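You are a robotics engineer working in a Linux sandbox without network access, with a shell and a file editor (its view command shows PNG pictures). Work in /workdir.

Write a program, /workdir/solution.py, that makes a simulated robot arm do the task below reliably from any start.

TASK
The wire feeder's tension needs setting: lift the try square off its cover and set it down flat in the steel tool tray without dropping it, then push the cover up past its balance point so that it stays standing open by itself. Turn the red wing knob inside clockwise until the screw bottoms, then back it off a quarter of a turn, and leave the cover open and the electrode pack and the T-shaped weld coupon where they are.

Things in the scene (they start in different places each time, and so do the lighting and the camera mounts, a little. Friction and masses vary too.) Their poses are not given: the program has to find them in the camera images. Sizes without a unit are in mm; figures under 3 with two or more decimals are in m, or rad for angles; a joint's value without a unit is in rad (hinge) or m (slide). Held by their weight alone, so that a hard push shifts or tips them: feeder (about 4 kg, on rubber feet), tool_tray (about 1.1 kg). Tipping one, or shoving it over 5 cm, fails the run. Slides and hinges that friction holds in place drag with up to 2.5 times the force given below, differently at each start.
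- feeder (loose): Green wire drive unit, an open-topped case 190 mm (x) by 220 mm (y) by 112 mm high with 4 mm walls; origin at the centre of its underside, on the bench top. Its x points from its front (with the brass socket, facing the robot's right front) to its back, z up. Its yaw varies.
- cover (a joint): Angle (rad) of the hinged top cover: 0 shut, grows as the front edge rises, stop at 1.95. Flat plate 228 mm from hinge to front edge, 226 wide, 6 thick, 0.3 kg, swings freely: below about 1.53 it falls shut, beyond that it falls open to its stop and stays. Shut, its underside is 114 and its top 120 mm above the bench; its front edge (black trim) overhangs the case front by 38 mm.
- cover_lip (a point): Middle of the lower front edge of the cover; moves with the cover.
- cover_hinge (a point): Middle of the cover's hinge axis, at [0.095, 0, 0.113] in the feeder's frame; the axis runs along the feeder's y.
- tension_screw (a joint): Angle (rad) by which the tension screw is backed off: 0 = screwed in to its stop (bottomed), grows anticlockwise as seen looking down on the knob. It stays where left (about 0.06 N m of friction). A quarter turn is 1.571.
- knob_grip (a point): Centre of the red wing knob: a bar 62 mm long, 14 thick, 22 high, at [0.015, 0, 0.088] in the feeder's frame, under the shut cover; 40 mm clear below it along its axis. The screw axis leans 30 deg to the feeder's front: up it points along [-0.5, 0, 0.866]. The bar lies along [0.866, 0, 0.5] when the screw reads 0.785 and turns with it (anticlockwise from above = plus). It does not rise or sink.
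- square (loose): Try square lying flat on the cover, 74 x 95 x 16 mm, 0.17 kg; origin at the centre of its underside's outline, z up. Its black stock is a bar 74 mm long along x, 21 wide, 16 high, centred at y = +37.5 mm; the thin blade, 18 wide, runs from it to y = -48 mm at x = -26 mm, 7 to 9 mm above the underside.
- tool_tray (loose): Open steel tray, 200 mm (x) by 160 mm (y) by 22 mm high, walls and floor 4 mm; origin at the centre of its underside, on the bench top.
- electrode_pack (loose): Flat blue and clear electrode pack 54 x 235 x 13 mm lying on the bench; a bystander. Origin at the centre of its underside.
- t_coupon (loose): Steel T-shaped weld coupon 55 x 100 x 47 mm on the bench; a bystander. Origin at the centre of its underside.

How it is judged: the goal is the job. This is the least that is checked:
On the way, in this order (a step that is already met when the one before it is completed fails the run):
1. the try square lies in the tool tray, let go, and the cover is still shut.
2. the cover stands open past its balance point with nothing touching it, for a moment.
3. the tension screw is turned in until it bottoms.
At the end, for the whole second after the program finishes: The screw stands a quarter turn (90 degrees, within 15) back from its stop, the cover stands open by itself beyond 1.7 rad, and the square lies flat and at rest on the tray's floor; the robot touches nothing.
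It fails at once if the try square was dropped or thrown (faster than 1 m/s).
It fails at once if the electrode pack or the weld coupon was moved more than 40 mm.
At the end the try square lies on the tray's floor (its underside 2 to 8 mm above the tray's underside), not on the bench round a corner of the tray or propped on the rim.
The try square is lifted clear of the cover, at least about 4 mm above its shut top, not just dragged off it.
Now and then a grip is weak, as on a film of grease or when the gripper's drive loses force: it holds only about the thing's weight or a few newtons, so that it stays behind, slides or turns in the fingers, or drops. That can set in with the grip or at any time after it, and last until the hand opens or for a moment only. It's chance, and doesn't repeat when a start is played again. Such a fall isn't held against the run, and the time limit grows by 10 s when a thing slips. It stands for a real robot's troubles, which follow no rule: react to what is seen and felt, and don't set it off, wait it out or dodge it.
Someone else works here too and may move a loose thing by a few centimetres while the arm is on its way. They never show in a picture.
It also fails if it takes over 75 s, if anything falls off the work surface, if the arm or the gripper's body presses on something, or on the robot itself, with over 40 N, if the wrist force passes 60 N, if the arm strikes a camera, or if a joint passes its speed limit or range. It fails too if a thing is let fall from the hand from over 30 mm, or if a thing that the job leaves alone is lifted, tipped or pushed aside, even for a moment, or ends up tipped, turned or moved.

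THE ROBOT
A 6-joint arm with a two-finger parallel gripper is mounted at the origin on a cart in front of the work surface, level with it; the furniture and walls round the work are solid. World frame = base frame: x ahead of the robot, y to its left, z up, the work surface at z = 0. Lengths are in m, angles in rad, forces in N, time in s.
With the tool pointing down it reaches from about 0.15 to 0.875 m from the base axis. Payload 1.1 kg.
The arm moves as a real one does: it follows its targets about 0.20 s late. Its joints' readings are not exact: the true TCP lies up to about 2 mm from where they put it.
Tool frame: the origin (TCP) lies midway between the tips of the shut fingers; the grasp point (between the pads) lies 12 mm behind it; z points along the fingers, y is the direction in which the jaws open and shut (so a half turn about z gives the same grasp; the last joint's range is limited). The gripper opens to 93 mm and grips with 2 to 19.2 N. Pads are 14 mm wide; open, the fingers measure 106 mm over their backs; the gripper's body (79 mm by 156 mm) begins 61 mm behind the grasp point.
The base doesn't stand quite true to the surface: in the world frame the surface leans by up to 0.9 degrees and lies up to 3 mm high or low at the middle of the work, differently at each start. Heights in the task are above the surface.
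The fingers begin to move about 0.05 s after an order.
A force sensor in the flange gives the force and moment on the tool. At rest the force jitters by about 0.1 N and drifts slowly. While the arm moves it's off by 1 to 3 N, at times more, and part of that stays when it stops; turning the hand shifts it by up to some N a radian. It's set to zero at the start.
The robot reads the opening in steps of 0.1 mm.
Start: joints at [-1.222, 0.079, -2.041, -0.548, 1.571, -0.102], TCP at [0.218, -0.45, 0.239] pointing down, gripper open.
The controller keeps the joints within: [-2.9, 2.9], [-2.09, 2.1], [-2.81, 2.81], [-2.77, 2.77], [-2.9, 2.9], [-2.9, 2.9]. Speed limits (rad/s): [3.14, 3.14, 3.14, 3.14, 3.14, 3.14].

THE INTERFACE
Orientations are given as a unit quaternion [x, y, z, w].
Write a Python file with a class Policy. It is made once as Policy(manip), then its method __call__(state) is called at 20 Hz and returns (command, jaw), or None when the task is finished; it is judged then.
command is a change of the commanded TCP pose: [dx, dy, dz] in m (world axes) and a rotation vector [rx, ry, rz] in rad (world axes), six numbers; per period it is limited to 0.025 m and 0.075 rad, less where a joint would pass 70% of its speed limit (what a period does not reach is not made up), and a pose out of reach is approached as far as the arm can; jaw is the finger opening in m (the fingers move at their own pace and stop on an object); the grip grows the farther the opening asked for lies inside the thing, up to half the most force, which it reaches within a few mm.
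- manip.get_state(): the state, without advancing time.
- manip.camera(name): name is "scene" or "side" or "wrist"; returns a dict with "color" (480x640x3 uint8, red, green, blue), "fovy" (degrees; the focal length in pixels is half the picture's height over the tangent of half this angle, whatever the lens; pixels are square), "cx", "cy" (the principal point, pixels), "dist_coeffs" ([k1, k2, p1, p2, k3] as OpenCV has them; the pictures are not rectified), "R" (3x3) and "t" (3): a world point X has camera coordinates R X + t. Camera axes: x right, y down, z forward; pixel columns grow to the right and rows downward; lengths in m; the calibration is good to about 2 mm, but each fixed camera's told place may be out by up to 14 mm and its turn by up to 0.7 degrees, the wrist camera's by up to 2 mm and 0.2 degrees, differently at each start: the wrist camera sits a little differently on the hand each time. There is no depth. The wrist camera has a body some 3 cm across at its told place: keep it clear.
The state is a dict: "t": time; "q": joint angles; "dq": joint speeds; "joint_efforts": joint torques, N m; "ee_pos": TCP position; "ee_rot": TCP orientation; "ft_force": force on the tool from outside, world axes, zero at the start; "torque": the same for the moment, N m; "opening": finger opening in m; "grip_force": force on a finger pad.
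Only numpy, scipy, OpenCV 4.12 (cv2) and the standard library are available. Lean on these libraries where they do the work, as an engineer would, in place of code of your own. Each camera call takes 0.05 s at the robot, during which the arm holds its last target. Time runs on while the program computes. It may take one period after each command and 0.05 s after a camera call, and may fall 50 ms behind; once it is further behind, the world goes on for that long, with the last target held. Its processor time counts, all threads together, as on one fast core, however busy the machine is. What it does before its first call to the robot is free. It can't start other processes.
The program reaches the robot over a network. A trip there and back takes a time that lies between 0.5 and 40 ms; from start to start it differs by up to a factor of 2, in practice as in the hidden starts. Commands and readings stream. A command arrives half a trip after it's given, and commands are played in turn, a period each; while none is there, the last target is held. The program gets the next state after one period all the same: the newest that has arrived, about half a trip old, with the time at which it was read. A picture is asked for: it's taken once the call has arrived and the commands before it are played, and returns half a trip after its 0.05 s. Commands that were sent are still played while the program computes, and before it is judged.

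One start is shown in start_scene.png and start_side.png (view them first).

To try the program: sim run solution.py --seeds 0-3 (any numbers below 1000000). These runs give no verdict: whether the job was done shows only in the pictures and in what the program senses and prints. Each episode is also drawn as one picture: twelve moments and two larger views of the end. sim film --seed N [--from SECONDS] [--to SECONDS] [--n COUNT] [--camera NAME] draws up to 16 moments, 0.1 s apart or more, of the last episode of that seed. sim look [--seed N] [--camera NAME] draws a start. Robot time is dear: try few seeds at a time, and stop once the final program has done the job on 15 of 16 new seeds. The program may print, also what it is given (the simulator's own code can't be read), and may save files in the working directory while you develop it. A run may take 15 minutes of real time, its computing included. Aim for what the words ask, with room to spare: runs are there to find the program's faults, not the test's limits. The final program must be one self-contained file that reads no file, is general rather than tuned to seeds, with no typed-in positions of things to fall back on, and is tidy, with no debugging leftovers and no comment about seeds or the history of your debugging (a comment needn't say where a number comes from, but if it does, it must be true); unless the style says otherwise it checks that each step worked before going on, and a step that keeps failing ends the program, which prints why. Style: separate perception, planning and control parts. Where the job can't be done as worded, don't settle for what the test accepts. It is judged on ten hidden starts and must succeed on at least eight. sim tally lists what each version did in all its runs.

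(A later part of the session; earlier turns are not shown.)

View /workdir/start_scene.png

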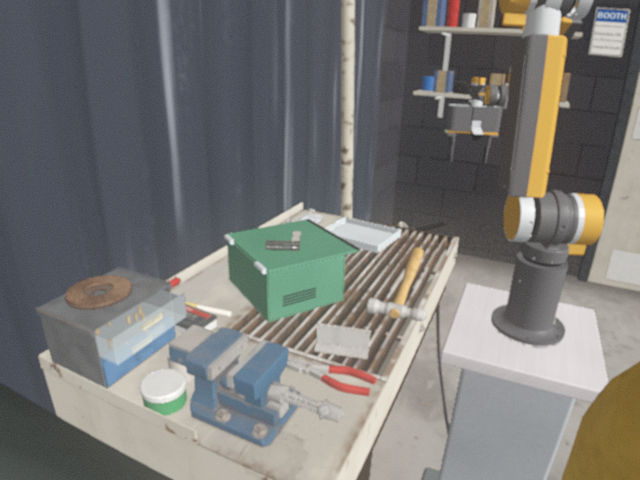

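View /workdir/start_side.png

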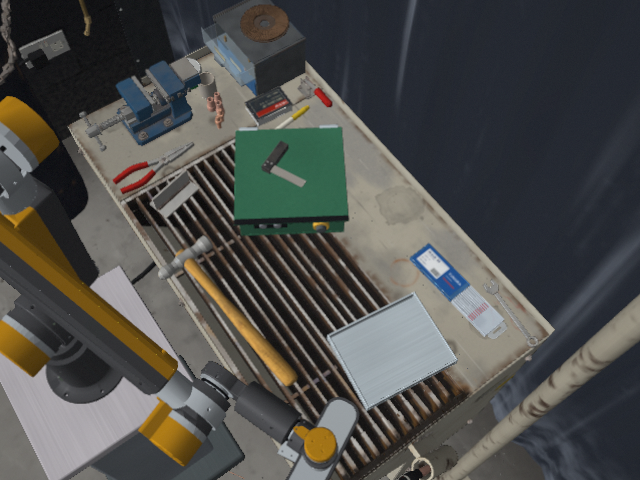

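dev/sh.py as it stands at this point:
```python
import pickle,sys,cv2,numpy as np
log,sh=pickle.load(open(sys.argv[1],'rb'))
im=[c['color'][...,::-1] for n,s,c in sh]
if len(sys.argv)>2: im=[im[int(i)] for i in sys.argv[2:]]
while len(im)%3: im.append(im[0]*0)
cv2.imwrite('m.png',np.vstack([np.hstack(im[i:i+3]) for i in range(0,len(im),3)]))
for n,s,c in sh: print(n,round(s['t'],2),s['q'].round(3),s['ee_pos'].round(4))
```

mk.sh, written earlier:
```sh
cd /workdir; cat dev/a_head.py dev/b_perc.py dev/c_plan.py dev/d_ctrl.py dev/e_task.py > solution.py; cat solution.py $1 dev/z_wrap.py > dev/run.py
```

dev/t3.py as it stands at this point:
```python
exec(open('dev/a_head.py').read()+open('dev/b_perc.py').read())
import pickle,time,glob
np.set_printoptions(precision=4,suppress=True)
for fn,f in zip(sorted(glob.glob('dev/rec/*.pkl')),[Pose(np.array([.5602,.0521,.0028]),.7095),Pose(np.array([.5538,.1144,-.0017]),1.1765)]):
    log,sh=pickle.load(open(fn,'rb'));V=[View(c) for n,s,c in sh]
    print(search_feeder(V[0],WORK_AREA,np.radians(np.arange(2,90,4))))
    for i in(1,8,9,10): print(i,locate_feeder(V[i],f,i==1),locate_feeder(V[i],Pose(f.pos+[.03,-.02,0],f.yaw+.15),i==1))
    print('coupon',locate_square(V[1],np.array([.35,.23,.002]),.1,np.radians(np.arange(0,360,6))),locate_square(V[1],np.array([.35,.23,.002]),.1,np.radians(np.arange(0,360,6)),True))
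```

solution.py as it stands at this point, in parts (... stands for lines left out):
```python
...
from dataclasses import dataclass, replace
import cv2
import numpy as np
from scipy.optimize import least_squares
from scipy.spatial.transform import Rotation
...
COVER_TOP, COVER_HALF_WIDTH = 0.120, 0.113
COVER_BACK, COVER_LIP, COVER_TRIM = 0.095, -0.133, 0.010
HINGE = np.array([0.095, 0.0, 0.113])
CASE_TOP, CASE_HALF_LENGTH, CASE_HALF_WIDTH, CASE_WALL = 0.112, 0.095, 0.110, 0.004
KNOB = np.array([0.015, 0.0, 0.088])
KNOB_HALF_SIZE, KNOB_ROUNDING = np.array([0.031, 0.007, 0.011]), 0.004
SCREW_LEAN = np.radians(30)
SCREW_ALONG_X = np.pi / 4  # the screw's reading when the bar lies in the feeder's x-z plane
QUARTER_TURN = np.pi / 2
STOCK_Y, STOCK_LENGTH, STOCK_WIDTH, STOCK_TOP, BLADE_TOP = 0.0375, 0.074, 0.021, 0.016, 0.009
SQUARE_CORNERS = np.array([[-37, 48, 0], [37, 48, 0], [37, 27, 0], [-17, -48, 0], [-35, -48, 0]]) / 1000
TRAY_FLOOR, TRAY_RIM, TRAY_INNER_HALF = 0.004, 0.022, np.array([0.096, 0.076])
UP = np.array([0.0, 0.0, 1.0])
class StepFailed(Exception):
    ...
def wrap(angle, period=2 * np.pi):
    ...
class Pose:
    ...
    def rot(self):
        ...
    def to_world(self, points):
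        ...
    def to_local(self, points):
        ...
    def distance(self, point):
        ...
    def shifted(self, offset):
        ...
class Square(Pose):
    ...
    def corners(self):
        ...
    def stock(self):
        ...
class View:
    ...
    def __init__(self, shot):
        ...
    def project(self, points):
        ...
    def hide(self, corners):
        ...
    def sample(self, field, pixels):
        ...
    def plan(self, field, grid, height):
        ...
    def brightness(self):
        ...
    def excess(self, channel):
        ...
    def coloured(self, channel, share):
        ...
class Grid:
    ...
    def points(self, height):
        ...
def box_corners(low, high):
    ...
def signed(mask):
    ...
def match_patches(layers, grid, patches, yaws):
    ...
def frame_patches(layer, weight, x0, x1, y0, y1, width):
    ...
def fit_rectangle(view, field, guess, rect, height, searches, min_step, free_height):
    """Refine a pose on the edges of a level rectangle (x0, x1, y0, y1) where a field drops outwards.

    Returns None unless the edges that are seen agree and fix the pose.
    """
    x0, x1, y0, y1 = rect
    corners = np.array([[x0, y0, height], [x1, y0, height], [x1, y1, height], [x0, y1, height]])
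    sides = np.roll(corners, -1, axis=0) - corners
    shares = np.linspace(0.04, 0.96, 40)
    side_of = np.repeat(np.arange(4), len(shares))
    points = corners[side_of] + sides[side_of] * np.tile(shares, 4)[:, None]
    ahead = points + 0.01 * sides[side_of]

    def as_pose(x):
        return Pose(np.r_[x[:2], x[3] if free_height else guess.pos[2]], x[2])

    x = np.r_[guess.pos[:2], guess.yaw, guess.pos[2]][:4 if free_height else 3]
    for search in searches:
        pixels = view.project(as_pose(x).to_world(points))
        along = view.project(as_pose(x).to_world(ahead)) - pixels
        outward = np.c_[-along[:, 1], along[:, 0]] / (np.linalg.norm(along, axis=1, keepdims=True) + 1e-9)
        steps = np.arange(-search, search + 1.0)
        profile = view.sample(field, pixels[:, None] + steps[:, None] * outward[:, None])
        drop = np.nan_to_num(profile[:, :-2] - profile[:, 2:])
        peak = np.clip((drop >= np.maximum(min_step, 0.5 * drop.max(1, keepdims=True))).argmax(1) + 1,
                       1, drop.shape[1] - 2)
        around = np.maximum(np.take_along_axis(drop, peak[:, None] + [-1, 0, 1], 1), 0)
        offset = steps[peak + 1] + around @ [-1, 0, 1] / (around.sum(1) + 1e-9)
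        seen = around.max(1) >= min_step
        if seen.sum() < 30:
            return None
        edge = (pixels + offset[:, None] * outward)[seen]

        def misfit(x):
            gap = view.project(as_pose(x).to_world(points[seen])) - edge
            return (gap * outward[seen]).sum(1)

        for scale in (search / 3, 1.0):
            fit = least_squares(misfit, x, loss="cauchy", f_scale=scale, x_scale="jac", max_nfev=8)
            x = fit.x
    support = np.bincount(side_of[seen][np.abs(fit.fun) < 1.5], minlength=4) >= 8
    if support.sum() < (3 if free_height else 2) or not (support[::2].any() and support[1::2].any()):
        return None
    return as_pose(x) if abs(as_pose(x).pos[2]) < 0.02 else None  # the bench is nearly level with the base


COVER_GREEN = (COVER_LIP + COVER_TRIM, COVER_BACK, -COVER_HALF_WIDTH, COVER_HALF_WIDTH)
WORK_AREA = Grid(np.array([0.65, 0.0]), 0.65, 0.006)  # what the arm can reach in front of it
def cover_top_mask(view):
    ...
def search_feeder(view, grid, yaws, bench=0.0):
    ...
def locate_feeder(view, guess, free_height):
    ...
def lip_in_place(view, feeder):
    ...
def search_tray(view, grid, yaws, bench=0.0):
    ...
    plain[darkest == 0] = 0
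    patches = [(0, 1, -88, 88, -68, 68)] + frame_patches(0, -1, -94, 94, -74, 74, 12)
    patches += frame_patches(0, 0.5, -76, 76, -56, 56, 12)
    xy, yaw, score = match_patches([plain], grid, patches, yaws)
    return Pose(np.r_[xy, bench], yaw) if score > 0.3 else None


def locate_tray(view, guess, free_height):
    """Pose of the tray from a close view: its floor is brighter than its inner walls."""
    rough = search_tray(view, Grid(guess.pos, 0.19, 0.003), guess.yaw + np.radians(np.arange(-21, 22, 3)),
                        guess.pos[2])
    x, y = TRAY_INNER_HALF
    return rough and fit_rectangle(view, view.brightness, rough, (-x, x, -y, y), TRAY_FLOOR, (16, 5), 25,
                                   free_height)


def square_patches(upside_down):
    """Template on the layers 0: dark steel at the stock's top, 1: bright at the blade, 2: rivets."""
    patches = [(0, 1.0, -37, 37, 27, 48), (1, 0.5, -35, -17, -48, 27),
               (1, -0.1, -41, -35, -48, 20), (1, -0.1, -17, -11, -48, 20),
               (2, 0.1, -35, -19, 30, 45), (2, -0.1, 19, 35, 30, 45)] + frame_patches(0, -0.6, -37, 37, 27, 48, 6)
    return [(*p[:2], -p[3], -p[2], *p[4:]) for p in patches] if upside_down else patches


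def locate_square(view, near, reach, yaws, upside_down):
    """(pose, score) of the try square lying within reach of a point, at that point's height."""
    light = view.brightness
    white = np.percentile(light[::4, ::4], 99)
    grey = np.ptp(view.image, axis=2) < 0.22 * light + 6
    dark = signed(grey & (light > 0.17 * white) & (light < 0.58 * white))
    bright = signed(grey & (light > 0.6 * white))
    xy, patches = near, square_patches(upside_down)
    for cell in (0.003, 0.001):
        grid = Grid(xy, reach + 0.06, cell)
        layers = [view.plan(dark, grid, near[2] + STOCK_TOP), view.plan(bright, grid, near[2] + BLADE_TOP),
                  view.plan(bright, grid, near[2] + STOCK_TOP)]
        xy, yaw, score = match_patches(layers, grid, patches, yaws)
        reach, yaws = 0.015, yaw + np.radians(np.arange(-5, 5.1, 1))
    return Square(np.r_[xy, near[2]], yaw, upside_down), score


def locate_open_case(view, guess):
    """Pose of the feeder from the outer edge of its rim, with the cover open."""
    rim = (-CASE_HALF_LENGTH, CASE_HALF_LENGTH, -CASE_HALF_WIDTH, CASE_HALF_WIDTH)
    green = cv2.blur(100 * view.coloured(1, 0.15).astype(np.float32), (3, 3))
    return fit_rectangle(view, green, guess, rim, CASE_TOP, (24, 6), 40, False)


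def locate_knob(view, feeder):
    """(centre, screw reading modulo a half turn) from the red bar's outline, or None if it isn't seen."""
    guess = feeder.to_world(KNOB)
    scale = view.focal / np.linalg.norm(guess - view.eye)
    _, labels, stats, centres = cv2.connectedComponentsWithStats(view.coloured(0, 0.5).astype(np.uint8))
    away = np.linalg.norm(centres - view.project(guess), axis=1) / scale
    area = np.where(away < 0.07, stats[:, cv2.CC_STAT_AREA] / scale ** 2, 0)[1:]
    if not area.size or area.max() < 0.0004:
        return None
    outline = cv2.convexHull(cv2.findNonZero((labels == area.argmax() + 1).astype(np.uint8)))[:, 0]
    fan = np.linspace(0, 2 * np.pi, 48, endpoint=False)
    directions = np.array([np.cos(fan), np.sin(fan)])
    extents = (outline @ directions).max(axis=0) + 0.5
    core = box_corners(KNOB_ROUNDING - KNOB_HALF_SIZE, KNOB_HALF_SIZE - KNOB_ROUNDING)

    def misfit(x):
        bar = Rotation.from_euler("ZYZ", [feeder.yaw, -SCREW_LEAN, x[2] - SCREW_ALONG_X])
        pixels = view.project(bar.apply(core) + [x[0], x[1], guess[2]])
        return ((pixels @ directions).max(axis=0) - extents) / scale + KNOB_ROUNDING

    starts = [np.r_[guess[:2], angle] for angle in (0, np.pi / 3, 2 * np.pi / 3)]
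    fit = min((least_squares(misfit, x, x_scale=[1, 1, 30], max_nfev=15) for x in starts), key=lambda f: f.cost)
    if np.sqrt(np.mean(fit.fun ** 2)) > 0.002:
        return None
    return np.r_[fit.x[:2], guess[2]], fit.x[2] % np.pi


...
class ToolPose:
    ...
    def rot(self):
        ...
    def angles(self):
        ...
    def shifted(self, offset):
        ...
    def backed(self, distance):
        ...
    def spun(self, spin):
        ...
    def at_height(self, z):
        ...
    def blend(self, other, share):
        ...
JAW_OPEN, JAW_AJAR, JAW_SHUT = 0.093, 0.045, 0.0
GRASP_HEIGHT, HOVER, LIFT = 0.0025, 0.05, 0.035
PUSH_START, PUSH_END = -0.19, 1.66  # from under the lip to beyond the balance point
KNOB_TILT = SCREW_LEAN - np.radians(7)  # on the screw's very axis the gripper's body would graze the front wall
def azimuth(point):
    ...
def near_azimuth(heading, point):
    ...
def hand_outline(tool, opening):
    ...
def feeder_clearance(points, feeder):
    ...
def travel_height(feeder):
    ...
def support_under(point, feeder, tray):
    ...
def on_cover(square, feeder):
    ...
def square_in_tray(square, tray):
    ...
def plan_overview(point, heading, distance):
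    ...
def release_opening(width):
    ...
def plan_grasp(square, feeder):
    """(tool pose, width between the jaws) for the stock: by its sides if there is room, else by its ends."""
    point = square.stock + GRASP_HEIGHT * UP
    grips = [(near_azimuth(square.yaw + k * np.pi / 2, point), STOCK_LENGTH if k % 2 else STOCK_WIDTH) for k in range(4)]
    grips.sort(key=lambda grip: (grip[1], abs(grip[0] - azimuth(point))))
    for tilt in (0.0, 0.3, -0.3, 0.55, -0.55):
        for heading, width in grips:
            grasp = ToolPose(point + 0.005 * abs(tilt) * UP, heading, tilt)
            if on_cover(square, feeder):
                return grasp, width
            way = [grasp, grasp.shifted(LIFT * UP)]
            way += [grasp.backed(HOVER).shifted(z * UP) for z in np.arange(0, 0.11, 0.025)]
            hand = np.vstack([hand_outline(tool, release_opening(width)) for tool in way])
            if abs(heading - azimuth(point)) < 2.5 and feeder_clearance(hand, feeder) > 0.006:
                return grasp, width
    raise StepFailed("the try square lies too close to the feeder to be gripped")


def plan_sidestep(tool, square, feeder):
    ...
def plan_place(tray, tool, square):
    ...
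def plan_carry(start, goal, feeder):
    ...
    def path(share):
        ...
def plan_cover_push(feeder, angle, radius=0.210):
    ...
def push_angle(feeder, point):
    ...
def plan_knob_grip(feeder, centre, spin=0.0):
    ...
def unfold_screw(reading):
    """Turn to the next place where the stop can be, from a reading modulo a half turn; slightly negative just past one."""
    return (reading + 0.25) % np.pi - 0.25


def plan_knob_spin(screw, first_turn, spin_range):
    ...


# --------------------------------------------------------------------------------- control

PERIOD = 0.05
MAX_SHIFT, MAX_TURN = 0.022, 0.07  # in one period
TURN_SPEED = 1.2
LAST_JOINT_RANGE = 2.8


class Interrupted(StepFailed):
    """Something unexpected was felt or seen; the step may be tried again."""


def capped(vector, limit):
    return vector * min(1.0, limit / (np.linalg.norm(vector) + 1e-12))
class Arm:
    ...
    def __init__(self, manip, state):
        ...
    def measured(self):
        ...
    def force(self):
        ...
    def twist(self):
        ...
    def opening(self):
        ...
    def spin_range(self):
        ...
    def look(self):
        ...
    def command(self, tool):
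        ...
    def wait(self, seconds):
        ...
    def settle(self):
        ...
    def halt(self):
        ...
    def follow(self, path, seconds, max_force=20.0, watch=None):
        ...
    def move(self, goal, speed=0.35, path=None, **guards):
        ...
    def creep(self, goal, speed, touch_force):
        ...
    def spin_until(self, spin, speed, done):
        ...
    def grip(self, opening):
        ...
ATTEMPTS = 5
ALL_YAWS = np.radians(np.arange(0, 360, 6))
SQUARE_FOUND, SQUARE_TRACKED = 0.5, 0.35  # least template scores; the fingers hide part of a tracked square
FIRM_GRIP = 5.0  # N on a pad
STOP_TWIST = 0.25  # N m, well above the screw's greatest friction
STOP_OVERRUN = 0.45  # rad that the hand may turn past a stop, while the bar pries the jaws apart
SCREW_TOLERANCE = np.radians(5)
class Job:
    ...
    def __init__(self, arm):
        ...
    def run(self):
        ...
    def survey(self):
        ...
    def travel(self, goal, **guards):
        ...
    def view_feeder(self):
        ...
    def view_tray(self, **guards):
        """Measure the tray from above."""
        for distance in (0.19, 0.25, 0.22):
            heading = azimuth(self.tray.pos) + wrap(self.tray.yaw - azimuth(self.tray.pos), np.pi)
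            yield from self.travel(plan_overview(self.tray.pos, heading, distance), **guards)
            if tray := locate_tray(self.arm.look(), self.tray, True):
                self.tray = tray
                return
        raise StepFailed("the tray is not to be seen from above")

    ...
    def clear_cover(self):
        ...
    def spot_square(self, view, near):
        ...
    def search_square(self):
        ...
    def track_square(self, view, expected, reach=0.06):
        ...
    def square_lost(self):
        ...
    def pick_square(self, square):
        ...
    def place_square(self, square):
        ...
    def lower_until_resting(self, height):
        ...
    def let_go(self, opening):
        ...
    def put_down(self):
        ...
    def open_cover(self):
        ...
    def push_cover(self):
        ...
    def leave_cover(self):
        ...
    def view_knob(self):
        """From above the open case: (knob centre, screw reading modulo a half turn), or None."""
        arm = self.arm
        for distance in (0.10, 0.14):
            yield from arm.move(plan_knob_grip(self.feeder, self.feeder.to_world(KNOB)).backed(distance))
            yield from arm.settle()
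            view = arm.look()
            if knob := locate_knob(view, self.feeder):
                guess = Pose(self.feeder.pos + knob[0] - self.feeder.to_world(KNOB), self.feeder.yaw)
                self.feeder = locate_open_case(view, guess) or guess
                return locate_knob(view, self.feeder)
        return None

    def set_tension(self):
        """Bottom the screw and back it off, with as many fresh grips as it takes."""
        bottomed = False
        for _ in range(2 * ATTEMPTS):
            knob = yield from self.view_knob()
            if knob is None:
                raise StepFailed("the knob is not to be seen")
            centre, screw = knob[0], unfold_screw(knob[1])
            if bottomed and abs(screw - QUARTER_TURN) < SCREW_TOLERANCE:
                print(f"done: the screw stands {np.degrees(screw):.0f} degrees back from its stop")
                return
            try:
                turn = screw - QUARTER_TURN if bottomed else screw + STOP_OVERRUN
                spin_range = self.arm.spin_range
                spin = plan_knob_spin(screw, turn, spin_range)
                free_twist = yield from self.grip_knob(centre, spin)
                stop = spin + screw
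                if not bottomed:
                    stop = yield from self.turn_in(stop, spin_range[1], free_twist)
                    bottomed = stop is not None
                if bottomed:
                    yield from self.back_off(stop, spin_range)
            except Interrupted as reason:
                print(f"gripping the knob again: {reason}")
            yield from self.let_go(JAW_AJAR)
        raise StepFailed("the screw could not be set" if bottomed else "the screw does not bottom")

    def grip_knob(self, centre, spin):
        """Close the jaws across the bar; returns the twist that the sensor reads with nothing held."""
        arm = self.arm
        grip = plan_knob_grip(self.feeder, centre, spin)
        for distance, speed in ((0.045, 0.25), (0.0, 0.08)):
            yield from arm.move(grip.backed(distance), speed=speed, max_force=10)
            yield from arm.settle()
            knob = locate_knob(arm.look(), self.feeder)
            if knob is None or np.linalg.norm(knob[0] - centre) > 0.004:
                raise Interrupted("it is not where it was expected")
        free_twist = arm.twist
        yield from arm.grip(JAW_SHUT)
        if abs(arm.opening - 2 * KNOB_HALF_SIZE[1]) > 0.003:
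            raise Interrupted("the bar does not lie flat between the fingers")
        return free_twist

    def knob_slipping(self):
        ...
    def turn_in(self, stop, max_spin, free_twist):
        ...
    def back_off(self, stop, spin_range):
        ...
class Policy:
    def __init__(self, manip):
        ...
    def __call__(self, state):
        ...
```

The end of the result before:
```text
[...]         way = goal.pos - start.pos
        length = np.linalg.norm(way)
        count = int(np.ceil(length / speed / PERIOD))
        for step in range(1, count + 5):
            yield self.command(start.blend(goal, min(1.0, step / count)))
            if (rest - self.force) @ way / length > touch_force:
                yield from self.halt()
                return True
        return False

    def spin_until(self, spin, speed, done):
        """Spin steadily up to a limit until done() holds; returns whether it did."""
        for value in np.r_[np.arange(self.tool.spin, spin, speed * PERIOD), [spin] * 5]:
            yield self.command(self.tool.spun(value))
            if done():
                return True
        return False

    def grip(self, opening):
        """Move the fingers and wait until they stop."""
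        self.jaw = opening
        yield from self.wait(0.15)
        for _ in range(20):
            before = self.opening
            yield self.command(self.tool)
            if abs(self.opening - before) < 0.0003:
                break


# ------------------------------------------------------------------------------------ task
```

```bash
cd /workdir; python3 - <<'E'
exec(open('dev/ed.py').read())
edit('dev/c_plan.py',
("    grips = [(near_azimuth(square.yaw + k * np.pi / 2, point), STOCK_LENGTH if k % 2 else STOCK_WIDTH) for k in range(4)]\n",
"    grips = [(near_azimuth(square.yaw + k * np.pi / 2, point), width)\n             for k, width in enumerate((STOCK_WIDTH, STOCK_LENGTH) * 2)]\n"),
('"""Turn to the next place where the stop can be, from a reading modulo a half turn; slightly negative just past one."""','"""The turn to the next place where the stop can be; slightly negative just past such a place."""'))
edit('dev/d_ctrl.py',
(("    def move(","    def creep"),'''    def move(self, goal, speed=0.35, path=None, max_force=20.0, watch=None):
        """Move to a goal, straight unless a path is given, with about the given top speed."""
        start = self.tool
        heading, tilt, spin = np.abs(goal.angles - start.angles)
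        turn = np.hypot(heading + spin, tilt)
        seconds = 1.5 * max(np.linalg.norm(goal.pos - start.pos) / speed, turn / TURN_SPEED)
        yield from self.follow(path or (lambda share: start.blend(goal, share)), max(seconds, 0.25),
                               max_force + FORCE_DRIFT * min(turn, 2.0), watch)

'''),("LAST_JOINT_RANGE = 2.8\n","LAST_JOINT_RANGE = 2.8\nFORCE_DRIFT = 5.0  # N by which the force reading may shift for each radian that the hand turns\n"))
E
sh dev/mk.sh; awk 'length>120{print FNR}' solution.py; python3 -m pyflakes solution.py 2>&1|head; sim run solution.py --seeds 100-107
```

```text
seed 100: ran (36.97 s, 0.13 s of it while the program computed)
  peaks (forces smoothed over 0.04 s; joint_speed as a share of its limit): {'wrist_N': 7.09, 'joint_speed': 0.38}
  printed:
    done: the screw stands 90 degrees back from its stop
seed 101: ran (35.98 s, 0.14 s of it while the program computed)
  peaks (forces smoothed over 0.04 s; joint_speed as a share of its limit): {'wrist_N': 6.51, 'joint_speed': 0.39}
  printed:
    done: the screw stands 90 degrees back from its stop
seed 102: ran (36.97 s, 0.14 s of it while the program computed)
  peaks (forces smoothed over 0.04 s; joint_speed as a share of its limit): {'wrist_N': 8.59, 'joint_speed': 0.39}; upsets: ['tool_tray was moved 26 mm at 1.1 s']
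  printed:
    done: the screw stands 90 degrees back from its stop
seed 103: ran (36.08 s, 0.16 s of it while the program computed)
  peaks (forces smoothed over 0.04 s; joint_speed as a share of its limit): {'wrist_N': 14.78, 'joint_speed': 0.38}; upsets: ['tool_tray was moved 18 mm at 1.0 s']
  printed:
    done: the screw stands 90 degrees back from its stop
seed 104: ran (38.63 s, 0.05 s of it while the program computed)
  peaks (forces smoothed over 0.04 s; joint_speed as a share of its limit): {'wrist_N': 9.41, 'joint_speed': 0.39}
  printed:
    done: the screw stands 90 degrees back from its stop
seed 105: ran (35.98 s)
  peaks (forces smoothed over 0.04 s; joint_speed as a share of its limit): {'wrist_N': 9.5, 'joint_speed': 0.38}; upsets: ['tool_tray was moved 29 mm at 1.2 s']
  printed:
    done: the screw stands 89 degrees back from its stop
seed 106: ran (34.02 s, 0.08 s of it while the program computed)
  peaks (forces smoothed over 0.04 s; joint_speed as a share of its limit): {'wrist_N': 3.82, 'joint_speed': 0.45}
  printed:
    trying the cover again: it is still shut
    trying the cover again: the feeder has been moved
    stopped at 32.7 s: the feeder's shut cover is not to be seen from above
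seed 107: ran (39.13 s, 0.15 s of it while the program computed)
  peaks (forces smoothed over 0.04 s; joint_speed as a share of its limit): {'wrist_N': 5.44, 'joint_speed': 0.58}
  printed:
    done: the screw stands 90 degrees back from its stop
seed 100 drawn, picture: /workdir/pics/film_25_100.png
seed 101 drawn, picture: /workdir/pics/film_25_101.png
seed 102 drawn, picture: /workdir/pics/film_25_102.png
seed 103 drawn, picture: /workdir/pics/film_25_103.png
seed 104 drawn, picture: /workdir/pics/film_25_104.png
seed 105 drawn, picture: /workdir/pics/film_25_105.png
seed 106 drawn, picture: /workdir/pics/film_25_106.png
seed 107 drawn, picture: /workdir/pics/film_25_107.png
8 run
```

View /workdir/pics/film_25_106.png

```bash
cd /workdir; sim run dev/run.py --seeds 106; tail -12 $(ls dev/rec/*.txt|tail -1)|cut -c1-150; python3 dev/sh.py $(ls dev/rec/*.pkl|tail -1) 10 11 12 13 14 15 | tail -9
```

View /workdir/m.png

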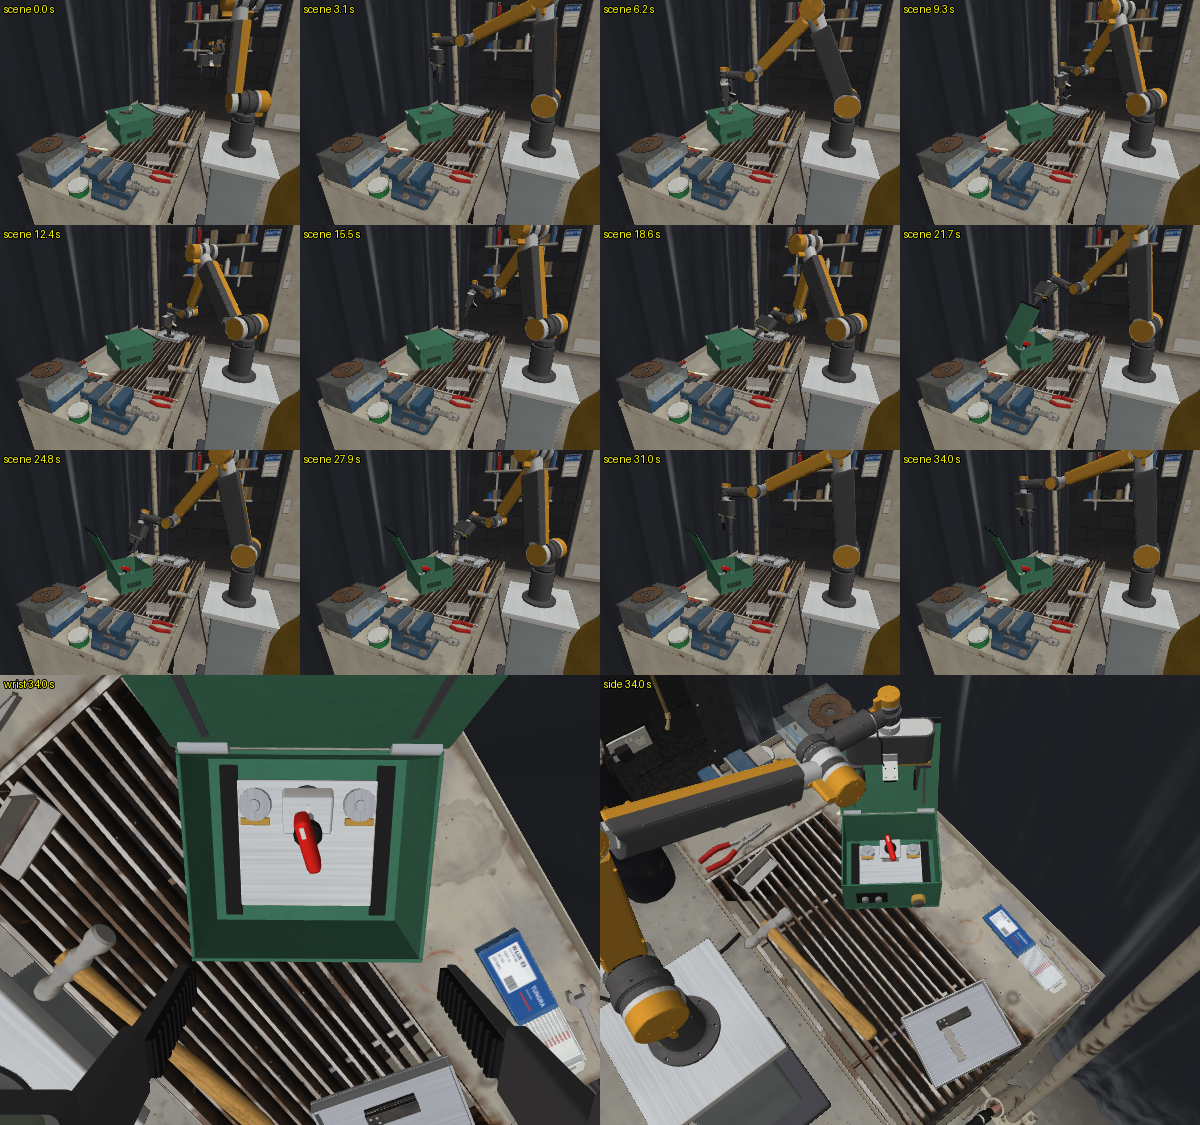

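```text
seed 106: ran (45.69 s, 0.1 s of it while the program computed)
  peaks (forces smoothed over 0.04 s; joint_speed as a share of its limit): {'wrist_N': 3.83, 'joint_speed': 0.45}
  printed:
    trying the cover again: it is still shut
    trying the cover again: the feeder has been moved
    trying the cover again: the feeder has been moved
    trying the cover again: the feeder has been moved
    trying the cover again: the feeder has been moved
    stopped at 44.4 s: the cover could not be opened
    /workdir/dev/rec/1799218104701251675.pkl
seed 106 drawn, picture: /workdir/pics/film_26_106.png
1 run
14.62 #9 locate_square (Square(pos=array([ 0.4492, -0.3713,  0.0036]), yaw=(-0.22824081696964804), upside_down=False), 0.6621400833129882)
16.82 #10 locate_feeder Pose(pos=array([0.5777, 0.0333, 0.0002]), yaw=(0.9324395520993591))
24.62 #12 locate_knob None
25.32 #13 locate_knob None
26.38 #14 locate_feeder Pose(pos=array([ 0.5916,  0.0514, -0.0158]), yaw=(0.9298850983261716))
27.82 #15 locate_feeder Pose(pos=array([ 0.5838,  0.0425, -0.0158]), yaw=(0.9371040983786488))
31.32 #17 locate_feeder Pose(pos=array([ 0.5916,  0.0512, -0.0154]), yaw=(0.9294123288910023))
32.78 #18 locate_feeder Pose(pos=array([ 0.5838,  0.042 , -0.0154]), yaw=(0.9367955205984065))
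36.28 #20 locate_feeder Pose(pos=array([ 0.5915,  0.0512, -0.0154]), yaw=(0.9302902867334479))
37.73 #21 locate_feeder Pose(pos=array([ 0.5838,  0.0419, -0.0154]), yaw=(0.938401429875954))
41.24 #23 locate_feeder Pose(pos=array([ 0.5916,  0.0512, -0.0154]), yaw=(0.9296510656881746))
42.69 #24 locate_feeder Pose(pos=array([ 0.5838,  0.042 , -0.0154]), yaw=(0.9365364151776961))
wrist 31.32 [-0.041  0.193 -1.741 -0.365  1.575 -0.976] [0.5745 0.0286 0.2948]
wrist 32.78 [-0.581  0.186 -2.301 -0.977  2.355 -1.487] [ 0.4876 -0.0891  0.1993]
wrist 34.18 [-0.604  0.608 -2.335 -1.401  2.358 -1.529] [ 0.4817 -0.0973  0.0616]
wrist 36.28 [-0.041  0.192 -1.74  -0.364  1.575 -0.977] [0.5745 0.0281 0.2953]
wrist 37.73 [-0.581  0.187 -2.301 -0.976  2.355 -1.488] [ 0.4877 -0.0892  0.1992]
wrist 39.14 [-0.605  0.607 -2.333 -1.398  2.358 -1.531] [ 0.482  -0.0975  0.0615]
wrist 41.24 [-0.042  0.192 -1.74  -0.364  1.575 -0.979] [0.5745 0.028  0.2952]
wrist 42.69 [-0.581  0.186 -2.301 -0.977  2.355 -1.487] [ 0.4876 -0.0891  0.1993]
wrist 44.09 [-0.604  0.608 -2.335 -1.402  2.358 -1.528] [ 0.4817 -0.0972  0.0616]
```

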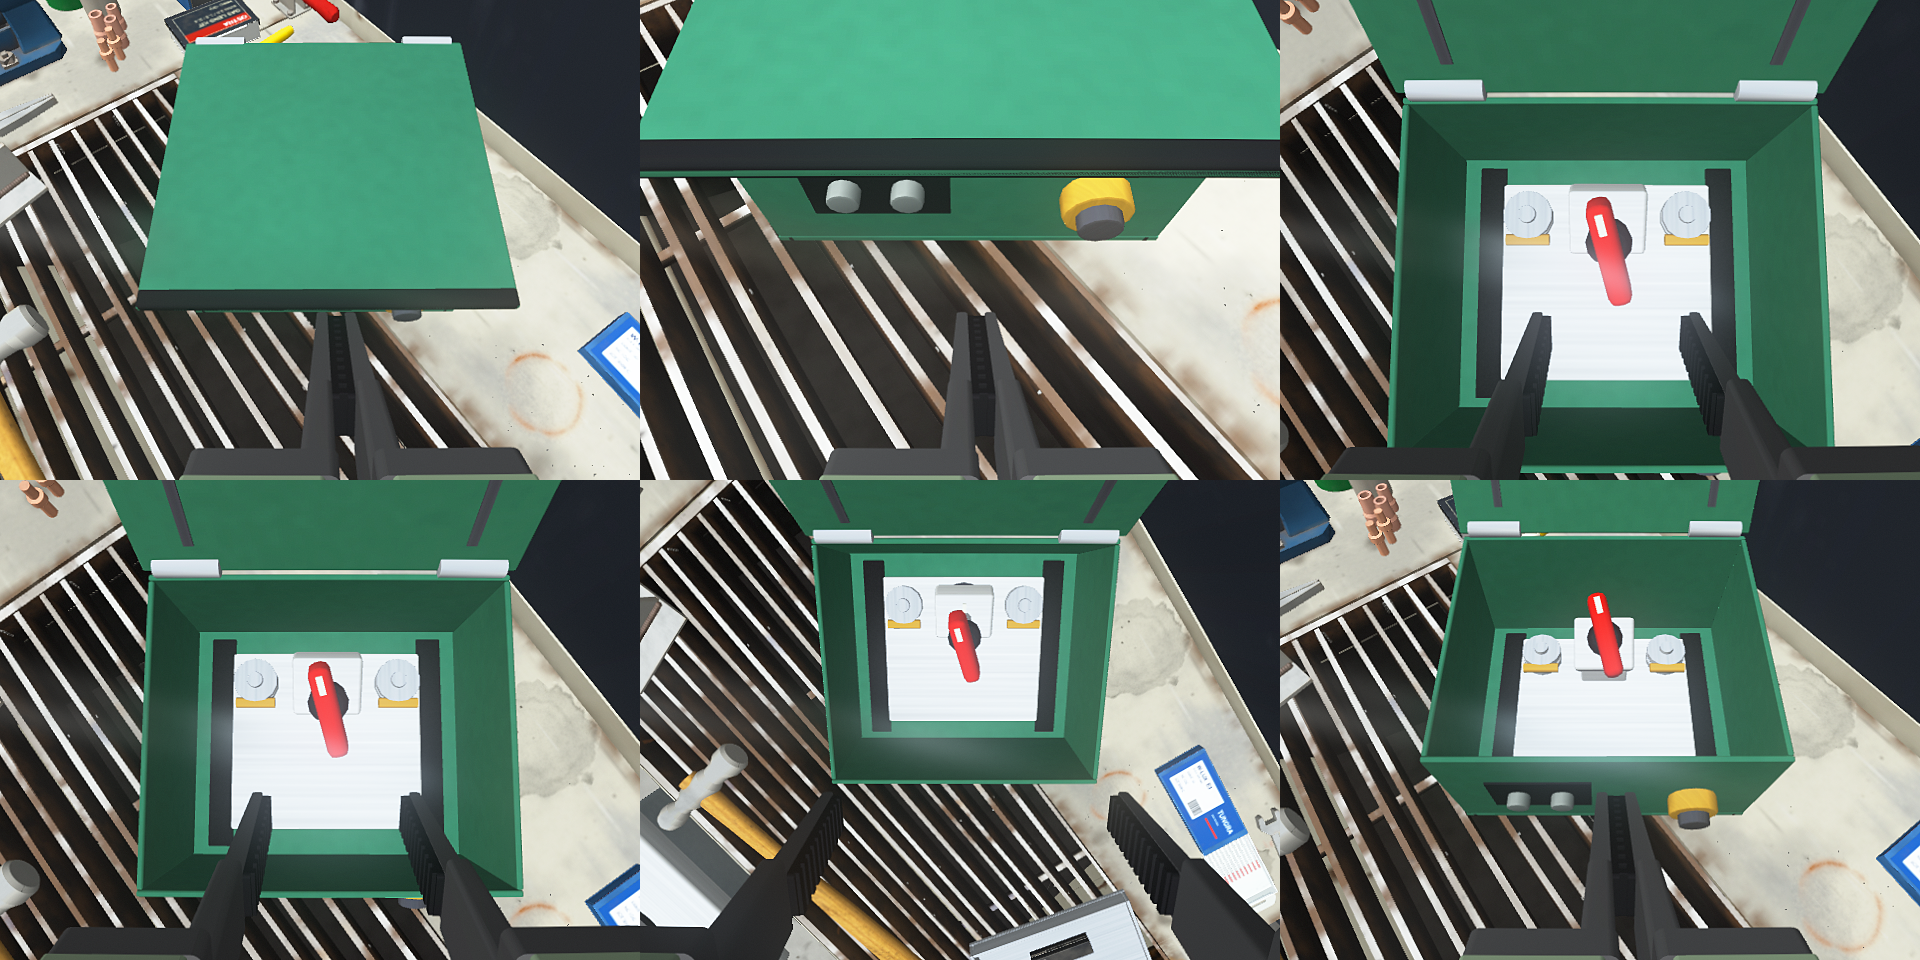

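```bash
cd /workdir; python3 - <<'E'
exec(open('dev/ed.py').read())
edit('dev/b_perc.py',
("    _, labels, stats, centres = cv2.connectedComponentsWithStats(view.coloured(0, 0.5).astype(np.uint8))\n",
'''    redness = view.excess(0)  # judged by hue, since glare turns the knob pink
    red = (redness > 28) & (np.abs(view.image[..., 1] - view.image[..., 2]) < 0.5 * redness)
    _, labels, stats, centres = cv2.connectedComponentsWithStats(red.astype(np.uint8))
'''),
(("def locate_square","def locate_open_case"),'''def match_square(view, stock_mask, blade_mask, near, reach, yaws, upside_down):
    """(pose, score) of the square's template, placed coarsely and then finely."""
    stock, blade = signed(stock_mask), signed(blade_mask)
    xy, patches = near, square_patches(upside_down)
    for cell in (0.003, 0.001):
        grid = Grid(xy, reach + 0.06, cell)
        layers = [view.plan(stock, grid, near[2] + STOCK_TOP), view.plan(blade, grid, near[2] + BLADE_TOP),
                  view.plan(blade, grid, near[2] + STOCK_TOP)]
        xy, yaw, score = match_patches(layers, grid, patches, yaws)
        reach, yaws = 0.015, yaw + np.radians(np.arange(-5, 5.1, 1))
    return Square(np.r_[xy, near[2]], yaw, upside_down), score


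def locate_square(view, near, reach, yaws, upside_down):
    """(pose, score) of the try square lying within reach of a point, at that point's height.

    It is told by its shades of grey or, if glare spoils those, by its outline against the green cover.
    """
    light = view.brightness
    light = light / np.percentile(light[::4, ::4], 99)
    grey = np.ptp(view.image, axis=2) < 0.22 * view.brightness + 6
    place = near, reach, yaws, upside_down
    square, score = match_square(view, grey & (light > 0.17) & (light < 0.58), grey & (light > 0.6), *place)
    if score < 0.55 and near[2] > COVER_TOP / 2:
        outline = ~view.coloured(1, 0.08)
        other, other_score = match_square(view, outline, outline, *place)
        if other_score - 0.1 > score:
            return other, other_score - 0.1
    return square, score


'''),
("if abs(as_pose(x).pos[2]) < 0.02 else","if abs(as_pose(x).pos[2]) < 0.014 else"))
edit('dev/e_task.py',
('''        for distance in (0.10, 0.14):
            yield from arm.move(plan_knob_grip(self.feeder, self.feeder.to_world(KNOB)).backed(distance))
''','''        for distance, spin in ((0.10, 0.0), (0.14, 0.8), (0.12, -0.8)):
            yield from arm.move(plan_knob_grip(self.feeder, self.feeder.to_world(KNOB), spin).backed(distance))
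'''),
("if knob is None or np.linalg.norm(knob[0] - centre) > 0.004:\n                raise Interrupted(\"it is not where it was expected\")","if knob and np.linalg.norm(knob[0] - centre) > 0.005:\n                raise Interrupted(\"the feeder has been moved\")"),
("it is still shut","the knob is not to be seen"))
E
sh dev/mk.sh; cat > dev/t5.py <<'E'
exec(open('solution.py').read())
import pickle,glob,re,time
np.set_printoptions(precision=4,suppress=True)
array=np.array
rng=np.random.default_rng(0)
def view(sh,i,glare=None):
    n,st,c=sh[i]
    class M:
        def camera(s,n): return c
    v=Arm(M(),st).look()
    if glare is not None:
        u=v.project(glare[0])+rng.normal(0,15,2);y,x=np.mgrid[:480,:640]
        v.image=np.clip(v.image+glare[1]*np.exp(-((x-u[0])**2+(y-u[1])**2)/2/50**2)[...,None],0,255).astype(np.float32)
    return v
res={}
def note(k,x): res.setdefault(k,[]).append(x)
for fn in sorted(glob.glob('dev/rec/*.txt'))[3:]:
    log,sh=pickle.load(open(fn[:-3]+'pkl','rb'));f=None
    for l in open(fn):
        m=re.match(r'\S+ #(\d+) (\w+) (.*)',l);i=int(m[1]);r=eval(m[3])
        if m[2] in('locate_feeder','locate_open_case') and r and abs(r.pos[2])<.01:
            f=r
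            fun=(lambda v:locate_feeder(v,f,False)) if m[2]=='locate_feeder' else (lambda v:locate_open_case(v,f))
            g=fun(view(sh,i,(f.to_world([rng.uniform(-.13,.1),rng.uniform(-.11,.11),.12]),110)));note(m[2],g.distance(f.pos)*1e3 if g else 99)
        if m[2]=='locate_tray' and r:
            g=locate_tray(view(sh,i,(r.to_world([rng.uniform(-.1,.1),rng.uniform(-.08,.08),0]),80)),r,False);note('tray',g.distance(r.pos)*1e3 if g else 99)
        if m[2]=='locate_knob':
            a=locate_knob(view(sh,i),f)
            if r is None: print('was None',a);continue
            note('knob deg',abs(np.degrees(wrap(a[1]-r[1],np.pi))) if a else 99)
            b=locate_knob(view(sh,i,(r[0],130)),f);note('knob glare deg',abs(np.degrees(wrap(b[1]-r[1],np.pi))) if b else 99)
        if m[2]=='locate_square' and r[1]>.55 and r[0].pos[2]>.1:
            s=Square(r[0].pos,r[0].yaw);g,sc=locate_square(view(sh,i,(s.stock+.016*UP,90)),s.pos,.06,s.yaw+np.radians(np.arange(-30,31,5)),False)
            note('sq glare mm',g.distance(s.pos)*1e3);note('sq glare score',sc)
for k,v in res.items(): print(k,len(v),np.percentile(v,[0,10,50,90,97,100]).round(2))
E
python3 dev/t5.py
```

```text
was None (array([0.5863, 0.044 , 0.0882]), np.float64(1.0275725833118572))
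was None (array([0.5862, 0.0443, 0.0882]), np.float64(1.0263397050724414))
locate_feeder 22 [0.01 0.02 0.05 0.09 0.1  0.12]
sq glare mm 64 [0.   0.   0.51 1.03 1.09 1.41]
sq glare score 64 [0.43 0.45 0.52 0.7  0.72 0.74]
tray 40 [ 0.01  0.02  0.04  0.1   0.14 99.  ]
knob deg 108 [0.   0.01 0.07 0.17 0.21 0.25]
knob glare deg 108 [0.   0.01 0.07 0.19 0.24 0.31]
locate_open_case 29 [0.01 0.01 0.03 0.11 0.14 0.15]
```

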